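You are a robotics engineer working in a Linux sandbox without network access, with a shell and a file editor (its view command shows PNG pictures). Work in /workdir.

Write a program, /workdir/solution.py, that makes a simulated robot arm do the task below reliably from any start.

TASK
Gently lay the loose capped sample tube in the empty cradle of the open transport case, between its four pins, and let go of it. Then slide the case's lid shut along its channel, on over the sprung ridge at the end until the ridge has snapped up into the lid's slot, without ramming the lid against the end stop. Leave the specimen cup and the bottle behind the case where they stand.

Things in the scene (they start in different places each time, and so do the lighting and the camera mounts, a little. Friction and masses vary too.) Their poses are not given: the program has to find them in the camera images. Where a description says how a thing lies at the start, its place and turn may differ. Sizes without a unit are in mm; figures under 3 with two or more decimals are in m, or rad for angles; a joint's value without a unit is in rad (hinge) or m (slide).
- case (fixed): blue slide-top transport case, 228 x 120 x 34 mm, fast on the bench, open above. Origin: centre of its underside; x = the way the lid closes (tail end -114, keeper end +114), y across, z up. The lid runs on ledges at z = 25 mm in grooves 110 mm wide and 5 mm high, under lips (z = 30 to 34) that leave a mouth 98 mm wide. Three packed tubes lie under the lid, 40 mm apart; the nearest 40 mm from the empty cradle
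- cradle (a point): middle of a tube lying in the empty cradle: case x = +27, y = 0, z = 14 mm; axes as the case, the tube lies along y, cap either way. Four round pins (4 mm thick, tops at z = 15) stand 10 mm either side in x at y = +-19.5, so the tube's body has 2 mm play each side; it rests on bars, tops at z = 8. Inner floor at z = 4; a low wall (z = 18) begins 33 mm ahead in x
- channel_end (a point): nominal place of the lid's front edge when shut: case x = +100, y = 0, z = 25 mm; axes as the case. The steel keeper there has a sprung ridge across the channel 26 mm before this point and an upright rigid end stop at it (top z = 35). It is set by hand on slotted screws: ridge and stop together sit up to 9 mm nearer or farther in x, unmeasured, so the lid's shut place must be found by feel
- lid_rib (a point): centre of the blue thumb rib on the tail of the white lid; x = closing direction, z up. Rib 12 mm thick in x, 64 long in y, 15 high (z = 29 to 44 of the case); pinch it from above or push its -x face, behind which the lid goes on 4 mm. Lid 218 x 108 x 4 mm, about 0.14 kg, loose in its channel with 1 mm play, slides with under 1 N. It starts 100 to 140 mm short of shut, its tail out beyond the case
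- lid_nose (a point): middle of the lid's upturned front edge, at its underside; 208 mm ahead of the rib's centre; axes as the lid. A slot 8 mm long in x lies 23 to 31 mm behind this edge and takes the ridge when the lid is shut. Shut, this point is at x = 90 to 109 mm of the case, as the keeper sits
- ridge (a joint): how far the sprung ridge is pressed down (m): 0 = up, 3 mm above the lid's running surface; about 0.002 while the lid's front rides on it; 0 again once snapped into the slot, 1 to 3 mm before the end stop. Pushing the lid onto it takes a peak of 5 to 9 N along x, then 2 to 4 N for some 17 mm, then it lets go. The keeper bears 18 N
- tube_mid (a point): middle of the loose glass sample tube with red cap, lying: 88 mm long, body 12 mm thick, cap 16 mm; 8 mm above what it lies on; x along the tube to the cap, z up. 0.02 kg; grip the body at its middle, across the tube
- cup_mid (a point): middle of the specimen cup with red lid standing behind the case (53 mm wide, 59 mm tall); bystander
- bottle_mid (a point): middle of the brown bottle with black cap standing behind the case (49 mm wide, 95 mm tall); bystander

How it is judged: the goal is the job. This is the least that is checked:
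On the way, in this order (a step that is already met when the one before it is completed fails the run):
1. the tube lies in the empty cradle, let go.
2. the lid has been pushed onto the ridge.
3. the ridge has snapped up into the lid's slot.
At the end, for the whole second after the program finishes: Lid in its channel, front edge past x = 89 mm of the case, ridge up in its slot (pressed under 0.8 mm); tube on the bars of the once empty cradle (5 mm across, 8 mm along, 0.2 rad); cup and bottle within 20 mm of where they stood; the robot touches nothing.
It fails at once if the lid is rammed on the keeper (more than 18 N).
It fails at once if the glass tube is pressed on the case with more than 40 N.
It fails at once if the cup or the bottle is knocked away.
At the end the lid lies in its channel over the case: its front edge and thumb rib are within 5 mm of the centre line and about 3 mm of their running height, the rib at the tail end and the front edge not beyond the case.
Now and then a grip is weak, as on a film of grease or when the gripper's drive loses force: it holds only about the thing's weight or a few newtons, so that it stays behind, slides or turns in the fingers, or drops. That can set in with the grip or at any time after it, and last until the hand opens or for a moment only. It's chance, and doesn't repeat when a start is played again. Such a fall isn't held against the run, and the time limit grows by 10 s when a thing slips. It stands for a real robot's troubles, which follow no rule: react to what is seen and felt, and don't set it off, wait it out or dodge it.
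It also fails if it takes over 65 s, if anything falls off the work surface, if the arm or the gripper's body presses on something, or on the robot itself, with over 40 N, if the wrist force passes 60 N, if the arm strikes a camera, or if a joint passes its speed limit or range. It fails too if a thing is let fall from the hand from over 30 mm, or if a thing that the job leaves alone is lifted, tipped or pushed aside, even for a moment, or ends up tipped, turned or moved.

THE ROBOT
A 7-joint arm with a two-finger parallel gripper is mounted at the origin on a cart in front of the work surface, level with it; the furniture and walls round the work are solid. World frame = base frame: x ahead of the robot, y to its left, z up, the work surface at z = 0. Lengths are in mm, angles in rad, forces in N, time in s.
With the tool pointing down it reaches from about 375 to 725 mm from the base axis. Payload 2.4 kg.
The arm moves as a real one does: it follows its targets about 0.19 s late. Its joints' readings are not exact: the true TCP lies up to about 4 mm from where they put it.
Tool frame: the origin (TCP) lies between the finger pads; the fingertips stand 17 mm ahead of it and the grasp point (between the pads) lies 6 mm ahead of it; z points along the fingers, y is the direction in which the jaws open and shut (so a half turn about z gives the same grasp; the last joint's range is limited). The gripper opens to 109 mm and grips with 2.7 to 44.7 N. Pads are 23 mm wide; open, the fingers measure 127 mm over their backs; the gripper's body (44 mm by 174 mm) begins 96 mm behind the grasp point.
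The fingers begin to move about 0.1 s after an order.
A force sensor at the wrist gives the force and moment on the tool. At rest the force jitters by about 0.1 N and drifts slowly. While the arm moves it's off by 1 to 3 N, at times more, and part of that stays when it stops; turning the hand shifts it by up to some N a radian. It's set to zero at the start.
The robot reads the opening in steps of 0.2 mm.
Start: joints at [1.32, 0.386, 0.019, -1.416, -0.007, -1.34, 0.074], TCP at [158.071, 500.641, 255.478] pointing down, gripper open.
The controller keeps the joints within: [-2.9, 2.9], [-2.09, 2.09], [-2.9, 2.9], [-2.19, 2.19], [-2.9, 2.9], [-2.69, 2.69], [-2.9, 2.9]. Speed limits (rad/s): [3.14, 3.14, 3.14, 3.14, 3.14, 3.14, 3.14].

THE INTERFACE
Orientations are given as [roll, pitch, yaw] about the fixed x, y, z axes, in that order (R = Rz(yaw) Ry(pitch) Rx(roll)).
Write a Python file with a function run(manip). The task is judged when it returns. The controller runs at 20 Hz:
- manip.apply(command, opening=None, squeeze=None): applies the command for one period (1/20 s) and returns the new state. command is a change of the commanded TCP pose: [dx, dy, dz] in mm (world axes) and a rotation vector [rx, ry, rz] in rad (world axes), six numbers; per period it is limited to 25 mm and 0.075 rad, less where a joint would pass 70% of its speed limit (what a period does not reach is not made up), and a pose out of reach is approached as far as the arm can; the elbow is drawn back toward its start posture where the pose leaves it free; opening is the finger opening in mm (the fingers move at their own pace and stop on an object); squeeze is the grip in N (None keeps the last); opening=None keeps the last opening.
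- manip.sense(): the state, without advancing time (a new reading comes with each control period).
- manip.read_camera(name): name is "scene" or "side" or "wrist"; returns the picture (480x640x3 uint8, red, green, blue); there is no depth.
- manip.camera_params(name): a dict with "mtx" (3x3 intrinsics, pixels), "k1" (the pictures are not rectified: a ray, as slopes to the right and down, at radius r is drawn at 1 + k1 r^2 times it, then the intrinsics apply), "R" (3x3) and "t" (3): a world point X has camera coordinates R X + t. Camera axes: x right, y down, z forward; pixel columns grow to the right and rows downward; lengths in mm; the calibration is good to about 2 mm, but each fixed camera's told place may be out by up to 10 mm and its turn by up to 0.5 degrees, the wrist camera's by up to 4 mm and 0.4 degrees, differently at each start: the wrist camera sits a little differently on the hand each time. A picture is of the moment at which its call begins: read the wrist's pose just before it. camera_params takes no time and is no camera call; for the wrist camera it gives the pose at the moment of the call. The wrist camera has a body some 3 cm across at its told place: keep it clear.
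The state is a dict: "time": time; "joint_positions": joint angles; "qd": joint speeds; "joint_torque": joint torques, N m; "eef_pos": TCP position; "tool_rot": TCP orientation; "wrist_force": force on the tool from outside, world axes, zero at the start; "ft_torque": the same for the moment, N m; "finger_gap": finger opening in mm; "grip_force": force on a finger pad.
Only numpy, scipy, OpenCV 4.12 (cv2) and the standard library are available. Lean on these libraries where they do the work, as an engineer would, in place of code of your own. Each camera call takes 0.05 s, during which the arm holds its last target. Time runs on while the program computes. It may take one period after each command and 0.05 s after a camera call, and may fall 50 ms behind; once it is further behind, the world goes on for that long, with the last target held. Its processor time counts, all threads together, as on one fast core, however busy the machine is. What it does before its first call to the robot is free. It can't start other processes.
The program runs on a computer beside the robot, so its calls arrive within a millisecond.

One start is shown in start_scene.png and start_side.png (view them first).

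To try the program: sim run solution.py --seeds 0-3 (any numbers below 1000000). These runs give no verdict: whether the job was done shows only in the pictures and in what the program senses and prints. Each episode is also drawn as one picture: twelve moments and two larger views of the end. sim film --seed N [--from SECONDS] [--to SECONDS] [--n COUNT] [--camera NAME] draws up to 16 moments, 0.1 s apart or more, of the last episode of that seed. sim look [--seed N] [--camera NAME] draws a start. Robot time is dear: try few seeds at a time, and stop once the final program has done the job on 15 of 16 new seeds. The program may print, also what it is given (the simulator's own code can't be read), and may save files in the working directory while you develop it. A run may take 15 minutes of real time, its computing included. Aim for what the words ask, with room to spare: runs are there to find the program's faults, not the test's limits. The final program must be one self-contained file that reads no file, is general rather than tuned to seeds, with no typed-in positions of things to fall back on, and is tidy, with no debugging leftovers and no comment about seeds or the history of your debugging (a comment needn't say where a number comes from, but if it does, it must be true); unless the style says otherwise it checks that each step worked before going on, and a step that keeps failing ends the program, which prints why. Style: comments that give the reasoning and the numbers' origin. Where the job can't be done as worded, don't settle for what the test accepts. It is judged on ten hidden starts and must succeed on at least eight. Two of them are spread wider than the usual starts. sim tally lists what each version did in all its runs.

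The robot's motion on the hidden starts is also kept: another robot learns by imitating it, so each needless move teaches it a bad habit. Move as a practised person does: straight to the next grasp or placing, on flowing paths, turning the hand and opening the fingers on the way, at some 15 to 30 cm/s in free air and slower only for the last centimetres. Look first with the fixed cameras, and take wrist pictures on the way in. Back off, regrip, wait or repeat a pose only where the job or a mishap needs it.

View /workdir/start_scene.png

View /workdir/start_side.png

```bash
cd /workdir; ls -la; sim --help; sim run --help; sim look --help; sim film --help; nproc; python3 -V
```

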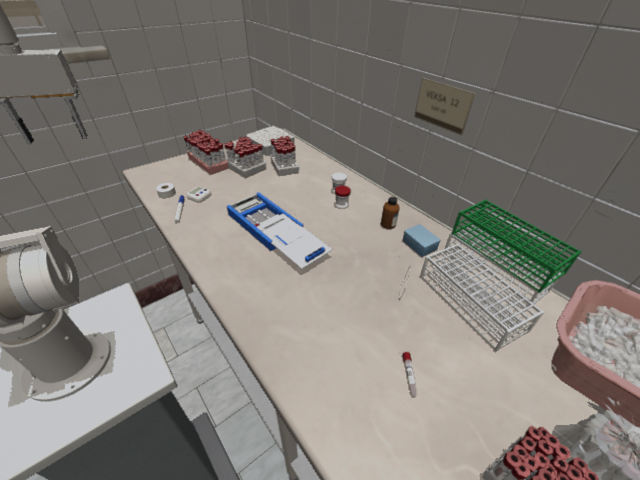

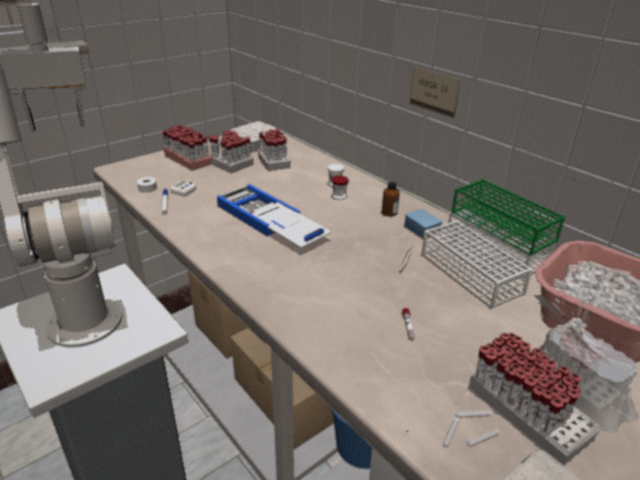

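```text
total 888
drwxr-xr-x  3 agent agent   4096 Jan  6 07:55 .
drwxr-xr-x 23 root  root    4096 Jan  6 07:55 ..
drwxr-xr-x  2 agent agent   4096 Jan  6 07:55 pics
-rw-r--r--  1 agent agent 403569 Jan  1  1970 start_scene.png
-rw-r--r--  1 agent agent 488487 Jan  1  1970 start_side.png
usage: sim [-h] {run,look,film,tally} ...

positional arguments:
  {run,look,film,tally}

options:
  -h, --help            show this help message and exit
usage: sim run [-h] [--seeds SEEDS] [--film] program

positional arguments:
  program

options:
  -h, --help     show this help message and exit
  --seeds SEEDS
  --film
usage: sim look [-h] [--seed SEED] [--camera CAMERA]

options:
  -h, --help       show this help message and exit
  --seed SEED
  --camera CAMERA
usage: sim film [-h] [--seed SEED] [--from START] [--to STOP] [--n N]
                [--camera CAMERA]

options:
  -h, --help       show this help message and exit
  --seed SEED
  --from START
  --to STOP
  --n N
  --camera CAMERA
4
Python 3.13.15
```

```bash
cd /workdir; mkdir -p d; cat > probe.py <<'E'
import numpy as np, cv2, pickle, time, os, glob
def run(m):
    s=m.sense(); print(s)
    n=len(glob.glob('d/start_*.pkl'))
    out={'s':s}
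    for c in ('scene','side','wrist'):
        out[c]=(m.camera_params(c), m.read_camera(c))
        print(c,out[c][0])
    pickle.dump(out,open(f'd/start_{n}.pkl','wb'))
E
time sim run probe.py --seeds 0-1; ls d pics; sim look --seed 2; sim look --seed 2 --camera wrist; python3 -c "import cv2,scipy,matplotlib;print(cv2.__version__)"
```

```text
seed 0: ran (1.45 s)
  peaks (forces smoothed over 0.04 s; joint_speed as a share of its limit): {'wrist_N': 0.01, 'joint_speed': 0.0}
  printed:
    {'time': 0.0, 'joint_positions': array([ 1.31822011,  0.38572893,  0.0219836 , -1.4163271 , -0.00475165,
           -1.34170658,  0.07529778]), 'qd': array([-0.00137874, -0.00066335, -0.00124357,  0.00069313,  0.00087927,
            0.00172455,  0.00019546]), 'joint_torque': array([-9.76980335e-02, -2.40753931e+01, -1.00718641e+00,  1.04385243e+01,
           -3.58765218e-01, -8.41125589e-03,  1.16145323e-02]), 'eef_pos': array([156.73617234, 500.46875727, 255.26300082]), 'tool_rot': array([-3.13811422e+00,  2.34755303e-03,  1.26438772e+00]), 'wrist_force': array([0., 0., 0.]), 'ft_torque': array([-0.00311859, -0.00201722, -0.00469086]), 'grip_force': 0.0, 'finger_gap': 108.91499999999999}
    scene {'mtx': array([[330.77616841,   0.        , 323.22947549],
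           [  0.        , 330.77616841, 244.69517138],
           [  0.        ,   0.        ,   1.        ]]), 'k1': 0.01939642528567371, 'R': array([[ 0.77129172, -0.63584414, -0.02848354],
           [-0.43532878, -0.49435792, -0.75239558],
           [ 0.46432526,  0.59271619, -0.65809542]]), 't': array([-497.98357168,  241.22848665,  673.92806759])}
    side {'mtx': array([[525.01961857,   0.        , 320.20850998],
           [  0.        , 525.01961857, 229.30586935],
           [  0.        ,   0.        ,   1.        ]]), 'k1': 0.01782984310673491, 'R': array([[ 0.72483779, -0.68851581, -0.023583  ],
           [-0.36829329, -0.35833828, -0.85787746],
           [ 0.5822115 ,  0.63050746, -0.51331288]]), 't': array([-480.49836344,  223.98611763, 1077.21116926])}
    wrist {'mtx': array([[522.72484325,   0.        , 316.54502553],
           [  0.        , 522.72484325, 238.88276788],
           [  0.        ,   0.        ,   1.        ]]), 'k1': 0.03131944920154028, 'R': array([[ 0.95317877, -0.3023952 , -0.00271571],
           [-0.29315961, -0.92619663,  0.23710177],
           [-0.07421372, -0.22520424, -0.97148102]]), 't': array([ 21.75875941, 480.01187403, 543.8753044 ])}
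seed 1: ran (1.45 s)
  peaks (forces smoothed over 0.04 s; joint_speed as a share of its limit): {'wrist_N': 0.01, 'joint_speed': 0.0}
  printed:
    {'time': 0.0, 'joint_positions': array([ 1.31822432,  0.38573279,  0.02197773, -1.4163313 , -0.00475046,
           -1.34169544,  0.07528946]), 'qd': array([-0.00118917, -0.00018191,  0.00122975,  0.00181462,  0.00104199,
            0.00074053,  0.00056687]), 'joint_torque': array([-9.60043923e-02, -2.40627908e+01, -1.00112803e+00,  1.04535259e+01,
           -3.47539250e-01, -3.57109008e-03,  1.14172142e-02]), 'eef_pos': array([156.73672199, 500.47027752, 255.25967977]), 'tool_rot': array([-3.13811493e+00,  2.34441838e-03,  1.26439453e+00]), 'wrist_force': array([0., 0., 0.]), 'ft_torque': array([ 0.00462899, -0.01059091,  0.00313343]), 'grip_force': 0.0, 'finger_gap': 108.91499999999999}
    scene {'mtx': array([[330.77616841,   0.        , 323.22947549],
           [  0.        , 330.77616841, 244.69517138],
           [  0.        ,   0.        ,   1.        ]]), 'k1': 0.01939642528567371, 'R': array([[ 0.7733999 , -0.63390971, -0.00332919],
           [-0.41502307, -0.50236408, -0.75854214],
           [ 0.47917476,  0.5880381 , -0.65161548]]), 't': array([-514.01929327,  252.99828965,  643.72870069])}
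    side {'mtx': array([[525.01961857,   0.        , 320.20850998],
           [  0.        , 525.01961857, 229.30586935],
           [  0.        ,   0.        ,   1.        ]]), 'k1': 0.01782984310673491, 'R': array([[ 0.73011055, -0.68326796, -0.00913659],
           [-0.37625616, -0.39081791, -0.84005515],
           [ 0.57041203,  0.61677083, -0.54242406]]), 't': array([-494.75954689,  207.48768172, 1083.41432593])}
    wrist {'mtx': array([[522.72484325,   0.        , 316.54502553],
           [  0.        , 522.72484325, 238.88276788],
           [  0.        ,   0.        ,   1.        ]]), 'k1': 0.03131944920154028, 'R': array([[ 0.95317877, -0.3023952 , -0.00271571],
           [-0.29315961, -0.92619663,  0.23710177],
           [-0.07421372, -0.22520424, -0.97148102]]), 't': array([ 21.76255854, 480.01325644, 543.87144536])}
2 run
d:
start_0.pkl

pics:
picture: /workdir/pics/look_1.png
picture: /workdir/pics/look_2.png

real	0m10.505s
user	0m0.045s
sys	0m0.000s
Traceback (most recent call last):
  File "<string>", line 1, in <module>
    import cv2,scipy,matplotlib;print(cv2.__version__)
    ^^^^^^^^^^^^^^^^^^^^^^^^^^^
ModuleNotFoundError: No module named 'matplotlib'
```

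View /workdir/pics/look_1.png

View /workdir/pics/look_2.png

```bash
cd /workdir; ls -la d pics; for s in 3 4 5 6 7 8 9 10 11 12 13 14; do sim look --seed $s --camera side; done; sim tally
```

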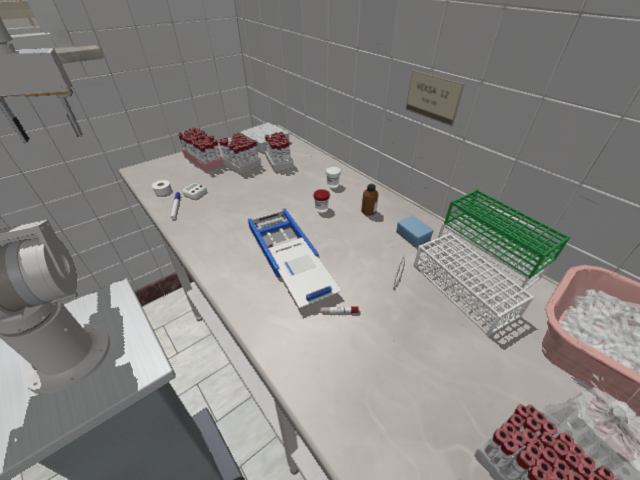

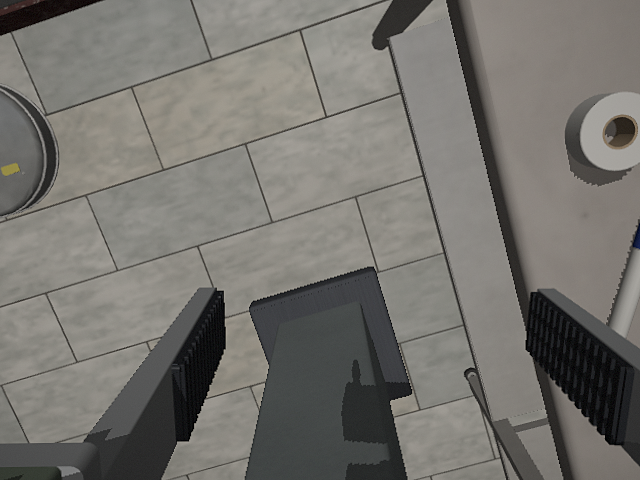

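```text
d:
total 2712
drwxr-xr-x 2 agent agent    4096 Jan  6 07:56 .
drwxr-xr-x 4 agent agent    4096 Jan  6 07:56 ..
-rw-r--r-- 1 agent agent 2766618 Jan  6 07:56 start_0.pkl

pics:
total 808
drwxr-xr-x 2 agent agent   4096 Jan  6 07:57 .
drwxr-xr-x 4 agent agent   4096 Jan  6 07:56 ..
-rw-r--r-- 1 agent agent 404338 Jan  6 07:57 look_1.png
-rw-r--r-- 1 agent agent 411531 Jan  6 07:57 look_2.png
picture: /workdir/pics/look_3.png
picture: /workdir/pics/look_4.png
picture: /workdir/pics/look_5.png
picture: /workdir/pics/look_6.png
picture: /workdir/pics/look_7.png
picture: /workdir/pics/look_8.png
picture: /workdir/pics/look_9.png
picture: /workdir/pics/look_10.png
picture: /workdir/pics/look_11.png
picture: /workdir/pics/look_12.png
picture: /workdir/pics/look_13.png
picture: /workdir/pics/look_14.png
version 1, probe.py: 2 runs, on seeds 0-1; peak wrist force 0 N, highest fall 0 mm, largest shift of a thing to be left alone 0 mm
The program as it stands hasn't run.
```

```bash
cd /workdir; python3 -c "
import cv2,numpy as np
ims=[cv2.imread(f'pics/look_{i}.png')[110:430,110:590] for i in range(3,15)]
cv2.imwrite('m.png',np.vstack([np.hstack(ims[i:i+3]) for i in range(0,12,3)]))"
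```

View /workdir/m.png

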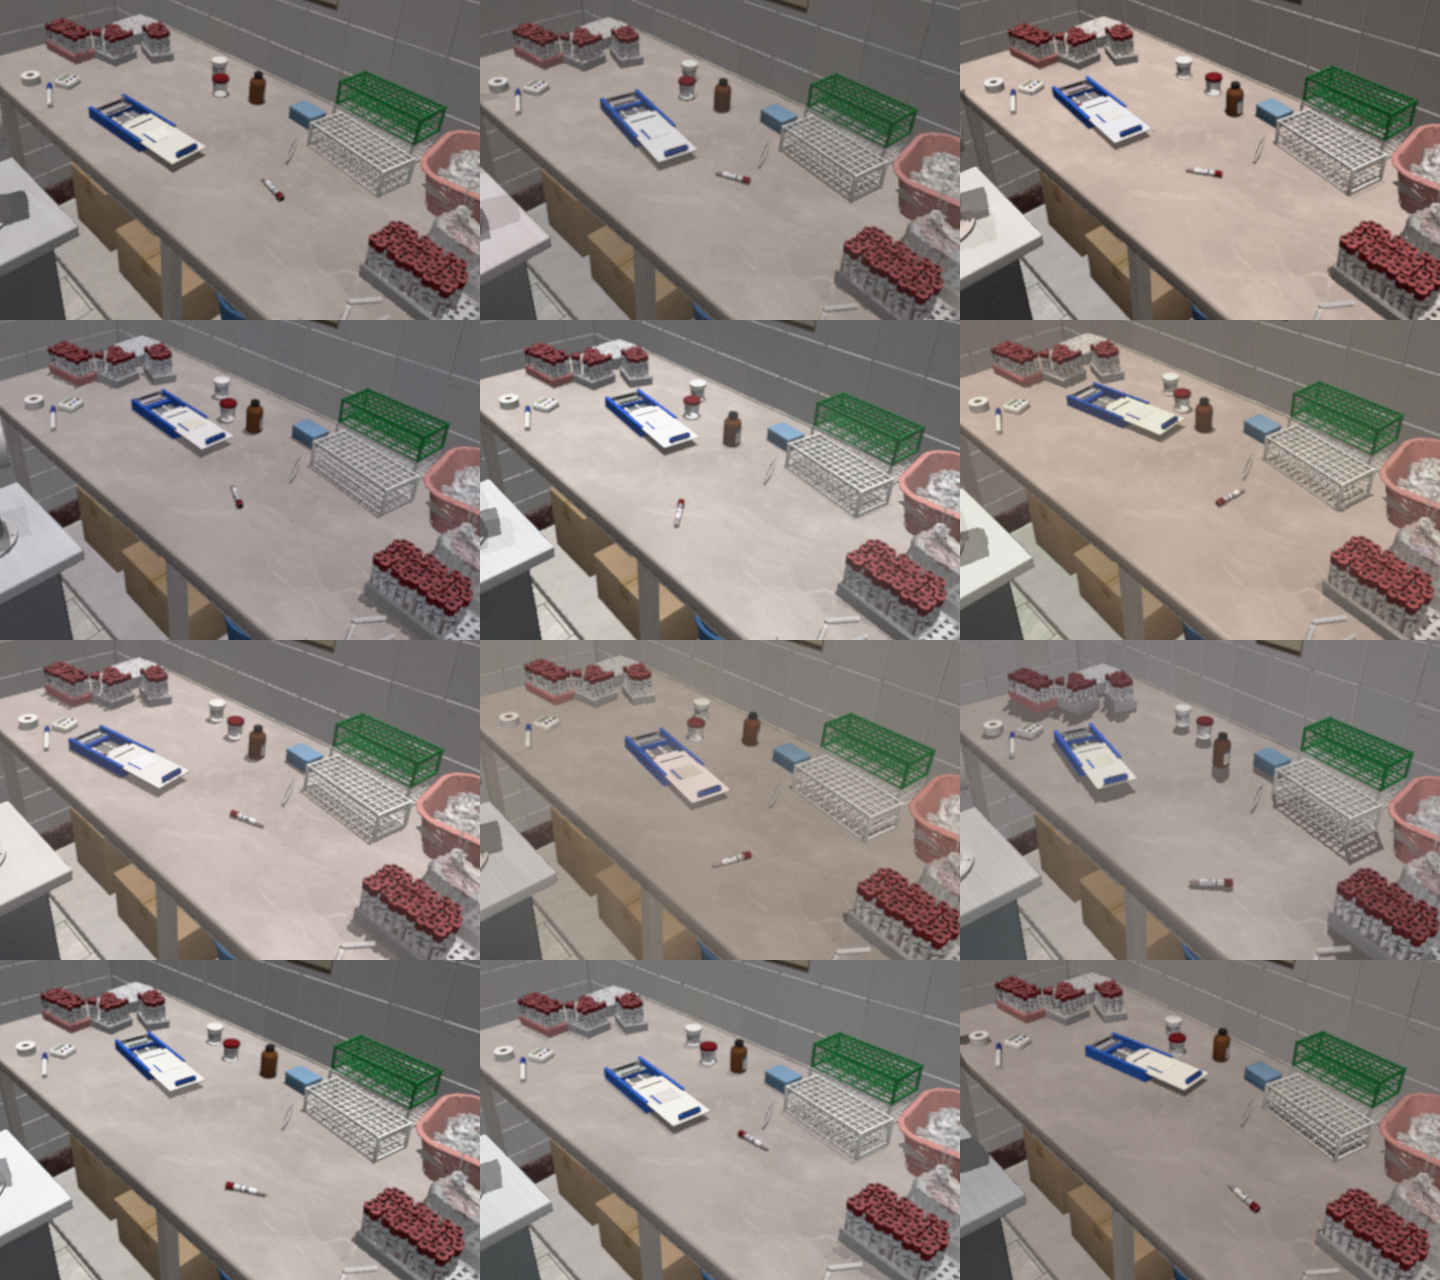

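```bash
cd /workdir; rm d/*; cat > probe.py <<'E'
import numpy as np, cv2, pickle
def run(m):
    s=m.sense()
    out={'s':s}
    for c in ('scene','side'):
        out[c]=(m.camera_params(c), m.read_camera(c))
    k='%d'%(abs(out['scene'][0]['t'][0])*1000)
    print(k)
    pickle.dump(out,open(f'd/start_{k}.pkl','wb'))
E
sim run probe.py --seeds 0-19 > log.txt; python3 - <<'E'
import re,os
t=open('/workdir/log.txt').read()
for s,k in re.findall(r'seed (\d+):.*?printed:\s+(\d+)',t,re.S): os.rename(f'/workdir/d/start_{k}.pkl',f'/workdir/d/s{s}.pkl')
E
ls d
cat > lib.py <<'E'
import numpy as np, cv2, pickle
def proj(c,X):
    P=np.asarray(X,float)@c['R'].T+c['t']; xy=P[...,:2]/P[...,2:]
    xy=xy*(1+c['k1']*(xy**2).sum(-1,keepdims=True))
    return xy*c['mtx'][0,0]+c['mtx'][:2,2]
def top(c,im,z,x0,x1,y0,y1,s=1):
    xs=np.arange(x0,x1,1/s);ys=np.arange(y0,y1,1/s)
    X,Y=np.meshgrid(xs,ys); uv=proj(c,np.dstack([X,Y,X*0+z])).astype('f4')
    return cv2.remap(im,uv[...,0],uv[...,1],cv2.INTER_CUBIC)
E
python3 -c "
from lib import *
r=[]
for s in (0,2,8,11):
  d=pickle.load(open(f'd/s{s}.pkl','rb'))
  for c in ('scene','side'):
    print(-d[c][0]['R'].T@d[c][0]['t'])
    r.append(top(*d[c],8,250,900,-550,550,.7)[::-1,:,::-1])
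cv2.imwrite('m.png',np.vstack([np.hstack(r[0::2]),np.hstack(r[1::2])]))"
```

View /workdir/m.png

```text
s0.pkl
s1.pkl
s10.pkl
s11.pkl
s12.pkl
s13.pkl
s14.pkl
s15.pkl
s16.pkl
s17.pkl
s18.pkl
s19.pkl
s2.pkl
s3.pkl
s4.pkl
s5.pkl
s6.pkl
s7.pkl
s8.pkl
s9.pkl
[ 176.1824836  -596.83479803  610.82388382]
[-196.38877782 -929.75759747  733.76741495]
[ 170.23573948 -593.9118508   615.45017856]
[-172.50920509 -927.7702555   753.24522865]
[ 163.61214776 -574.98022042  628.30118393]
[-169.00151433 -923.87030527  753.56957863]
[ 162.75667196 -572.02529349  628.69364056]
[-189.70448986 -932.82927362  743.17180827]
```

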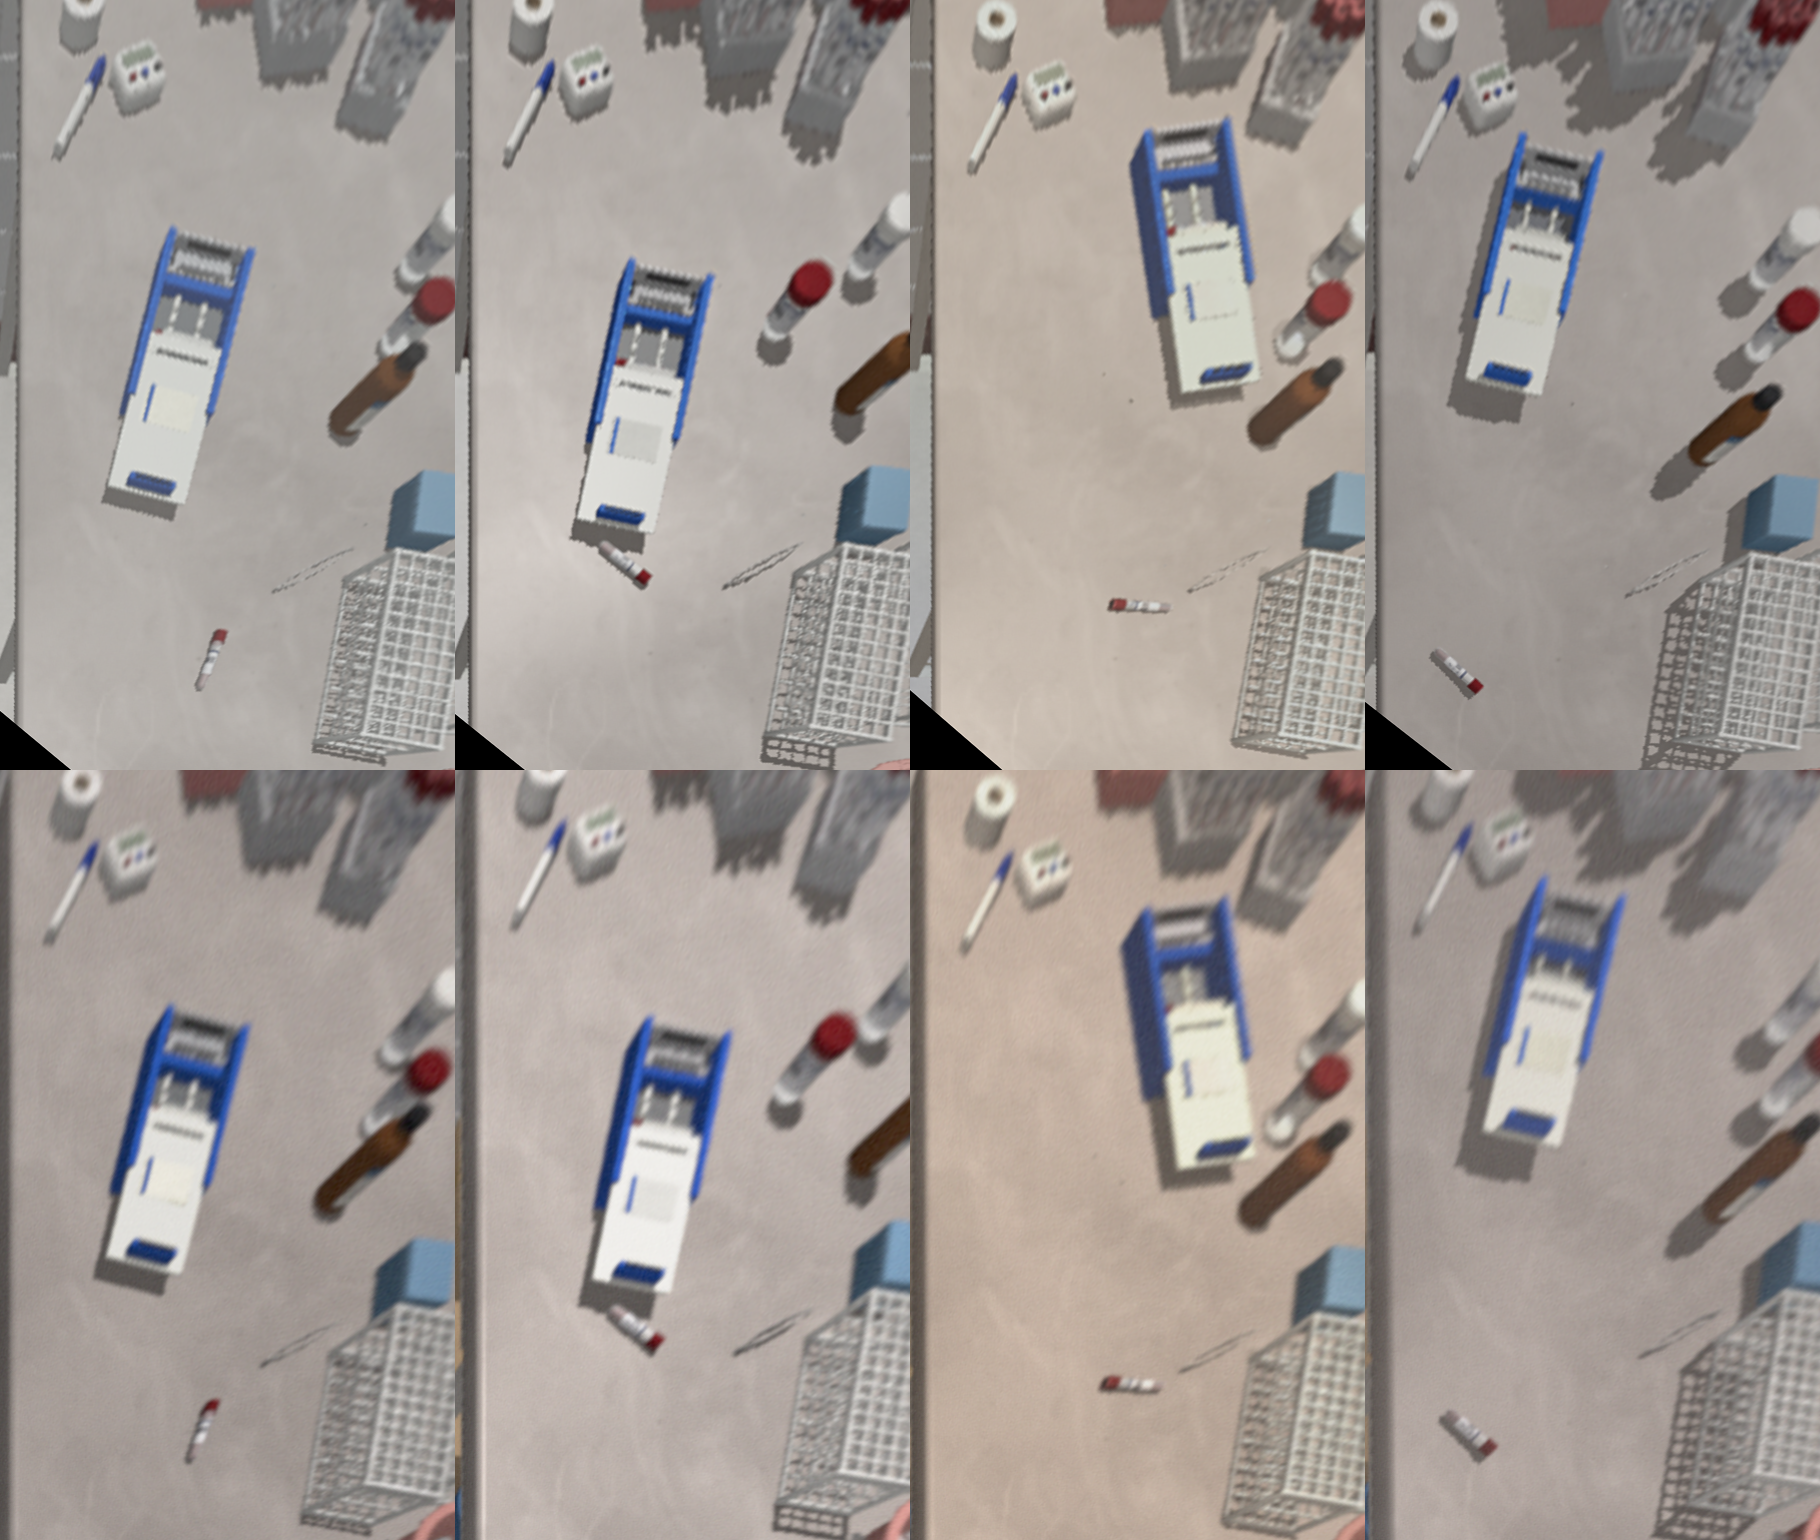

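```bash
cd /workdir; cat > probe2.py <<'E'
import numpy as np, cv2, pickle
from scipy.spatial.transform import Rotation as Ro
def run(m):
    s=m.sense(); log=[]; pics=[]
    st={'p':s['eef_pos'].copy(),'R':Ro.from_euler('xyz',s['tool_rot'])}
    def go(p,yaw,T,op=None,sq=None,hold=8):
        p0=st['p'].copy();R0=st['R'];R1=Ro.from_euler('xyz',[np.pi,0,yaw]);rv=(R1*R0.inv()).as_rotvec()
        n=int(T*20);u0=0
        for i in range(1,n+hold+1):
            t=min(1,i/n);u=t*t*(3-2*t)
            d=(np.array(p)-p0)*(u-u0);s=m.apply(np.r_[d,rv*(u-u0)],op,sq);u0=u;st['p']=st['p']+d
            log.append((st['p'].copy(),s))
        st['R']=R1
        print(p,s['eef_pos']-p,s['tool_rot'],s['wrist_force'],s['finger_gap'],s['joint_positions'].round(2))
    def pic():
        s=m.sense();c=m.camera_params('wrist');pics.append((s,c,m.read_camera('wrist')))
    pic()
    go([500,100,200],-.25,2.2);pic()
    go([513,80,110],-.25,1.);pic()
    go([513,80,65],-.25,.6,op=12);pic()
    go([470,-150,90],-.25,1.4,op=0);pic()
    go([551,-393,130],1.24,1.8,op=50);pic()
    go([551,-393,55],1.24,.8);pic()
    pickle.dump((log,pics),open('d/p2.pkl','wb'))
E
sim run probe2.py --seeds 0; python3 -c "
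from lib import *
log,p=pickle.load(open('d/p2.pkl','rb'))
i=[x[2][...,::-1] for x in p[1:]]
cv2.imwrite('m.png',np.vstack([np.hstack(i[:3]),np.hstack(i[3:])]))
for c,s in log[:60:2]: print(round(s['time'],2),c.round(1),s['eef_pos'].round(1),s['wrist_force'].round(2))
print([ (round(s['time'],2),round(s['finger_gap'],1)) for c,s in log[78:115]])
"
```

View /workdir/m.png

```text
seed 0: ran (11.85 s)
  peaks (forces smoothed over 0.04 s; joint_speed as a share of its limit): {'wrist_N': 1.21, 'joint_speed': 0.43}
  printed:
    [500, 100, 200] [ 0.65366542  0.24641945 -0.55250963] [ 3.13654647e+00  9.93997678e-04 -2.49912933e-01] [ 2.75491715 -3.37655954 -0.19230442] 108.91499999999999 [ 0.47  0.46 -0.31 -1.51  0.14 -1.19  0.39]
    [513, 80, 110] [ 1.29838296 -0.30621391 -0.3514802 ] [ 3.13741913e+00 -1.24212415e-03 -2.50298266e-01] [ 2.33825978 -3.35931954 -0.01697969] 108.91499999999999 [ 0.34  0.54 -0.18 -1.64  0.11 -0.97  0.38]
    [513, 80, 65] [1.3555523  0.12269793 0.23140283] [ 3.13795588e+00 -2.19248160e-03 -2.49440738e-01] [ 1.99171944 -3.50452098 -0.21555115] 12.084 [ 0.31  0.59 -0.13 -1.7   0.09 -0.86  0.4 ]
    [470, -150, 90] [1.09675114 0.57641062 0.02939896] [ 3.13829428e+00 -1.56233741e-03 -2.48207654e-01] [ 2.138477   -2.90896868 -0.16584093] 0.477 [-0.16  0.5  -0.1  -1.76  0.06 -0.88 -0.04]
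    [551, -393, 130] [ 0.10715189 -0.48428503  1.01742257] [ 3.13888890e+00 -1.93504531e-03  1.23896629e+00] [-0.10214241 -0.05202824  0.16220869] 49.925999999999995 [-0.7   0.76  0.28 -1.12 -0.19 -1.28 -1.68]
    [551, -393, 55] [ 0.51409736 -0.58605111  0.3236208 ] [ 3.13843207e+00 -2.31834028e-03  1.23910057e+00] [0.0496306  0.19862857 0.25866677] 49.925999999999995 [-0.66  0.83  0.19 -1.2  -0.15 -1.12 -1.71]
seed 0 drawn, picture: /workdir/pics/film_23_0.png
1 run
0.1 [157.3 499.9 255.2] [156.7 500.5 255.3] [ 0.01 -0.12  0.04]
0.2 [161.3 495.1 254.5] [156.8 500.5 255.5] [-0.58  0.09 -0.33]
0.3 [169.  486.1 253.3] [158.  500.8 256. ] [-0.27  0.36  0.18]
0.4 [180.  473.3 251.5] [163.3 494.1 254.9] [-0.76  0.34  0.52]
0.5 [193.9 457.1 249.3] [173.  483.3 253.3] [-0.23  0.36  0.29]
0.6 [210.4 437.9 246.6] [185.5 469.2 251.3] [-0.69  0.08  0.02]
0.7 [228.9 416.3 243.6] [200.5 452.1 249. ] [-0.62  0.12 -0.02]
0.8 [249.2 392.6 240.4] [217.6 432.6 246.4] [-0.13  0.36 -0.61]
0.9 [270.9 367.3 236.9] [236.7 410.7 243.4] [ 0.13 -0.61 -0.29]
1.0 [293.5 340.9 233.2] [257.3 386.9 240.1] [ 1.04 -0.02 -0.8 ]
1.1 [316.7 313.9 229.5] [279.1 361.6 236.7] [ 1.33 -0.42 -0.42]
1.2 [340.1 286.6 225.7] [301.6 335.  233. ] [ 2.45  0.28 -0.56]
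1.3 [363.3 259.5 222. ] [324.5 308.  230.4] [ 0.48 -1.09 -0.12]
1.4 [385.9 233.1 218.4] [347.2 280.6 227.2] [ 1.97  0.25 -0.55]
1.5 [407.5 207.9 214.9] [369.6 253.6 222.7] [ 2.51 -0.42 -0.35]
1.6 [427.8 184.2 211.6] [390.4 226.9 218.8] [ 2.21 -0.93 -0.02]
1.7 [446.4 162.6 208.6] [411.6 202.  215.4] [ 2.31 -2.12 -0.22]
1.8 [462.8 143.4 206. ] [431.6 177.9 212.3] [ 1.76 -2.04 -0.44]
1.9 [476.7 127.2 203.8] [450.  156.5 209.5] [ 2.96 -3.05 -0.1 ]
2.0 [487.7 114.3 202. ] [466.3 138.2 207. ] [ 2.86 -3.13  0.  ]
2.1 [495.4 105.3 200.7] [479.2 122.5 204.9] [ 2.32 -3.13  0.36]
2.2 [499.5 100.6 200.1] [489.2 109.5 203.4] [ 1.71 -3.65 -0.03]
2.3 [500. 100. 200.] [495.9 102.1 202.2] [ 2.48 -3.08  0.18]
2.4 [500. 100. 200.] [499.2 100.  201.2] [ 2.4  -3.34 -0.53]
2.5 [500. 100. 200.] [500.5  99.8 200.7] [ 2.26 -3.47 -0.09]
2.6 [500. 100. 200.] [500.7 100.1 199.8] [ 2.41 -3.44 -0.12]
2.75 [500.1  99.9 199.3] [501.2 100.6 199.5] [ 2.41 -3.21 -0.4 ]
2.85 [500.8  98.8 194.5] [502.  100.6 199.6] [ 2.32 -3.66  0.14]
2.95 [502.   96.9 185.9] [501.8 100.4 197.2] [ 2.57 -3.23  0.23]
3.05 [503.7  94.4 174.6] [502.5 100.2 192.8] [ 2.65 -3.79  0.76]
[(4.05, 108.9), (4.1, 108.9), (4.2, 108.9), (4.25, 108.9), (4.3, 105.7), (4.35, 99.9), (4.4, 93.0), (4.45, 85.9), (4.5, 78.5), (4.55, 71.2), (4.6, 63.8), (4.65, 56.4), (4.7, 49.1), (4.75, 41.8), (4.8, 34.5), (4.85, 27.0), (4.9, 19.7), (4.95, 14.8), (5.0, 12.9), (5.05, 12.4), (5.1, 12.1), (5.15, 12.1), (5.25, 12.1), (5.3, 11.9), (5.35, 8.7), (5.4, 3.5), (5.45, 1.3), (5.5, 0.5), (5.55, 0.5), (5.6, 0.5), (5.65, 0.5), (5.7, 0.5), (5.75, 0.5), (5.8, 0.5), (5.85, 0.5), (5.9, 0.5), (5.95, 0.5)]
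```

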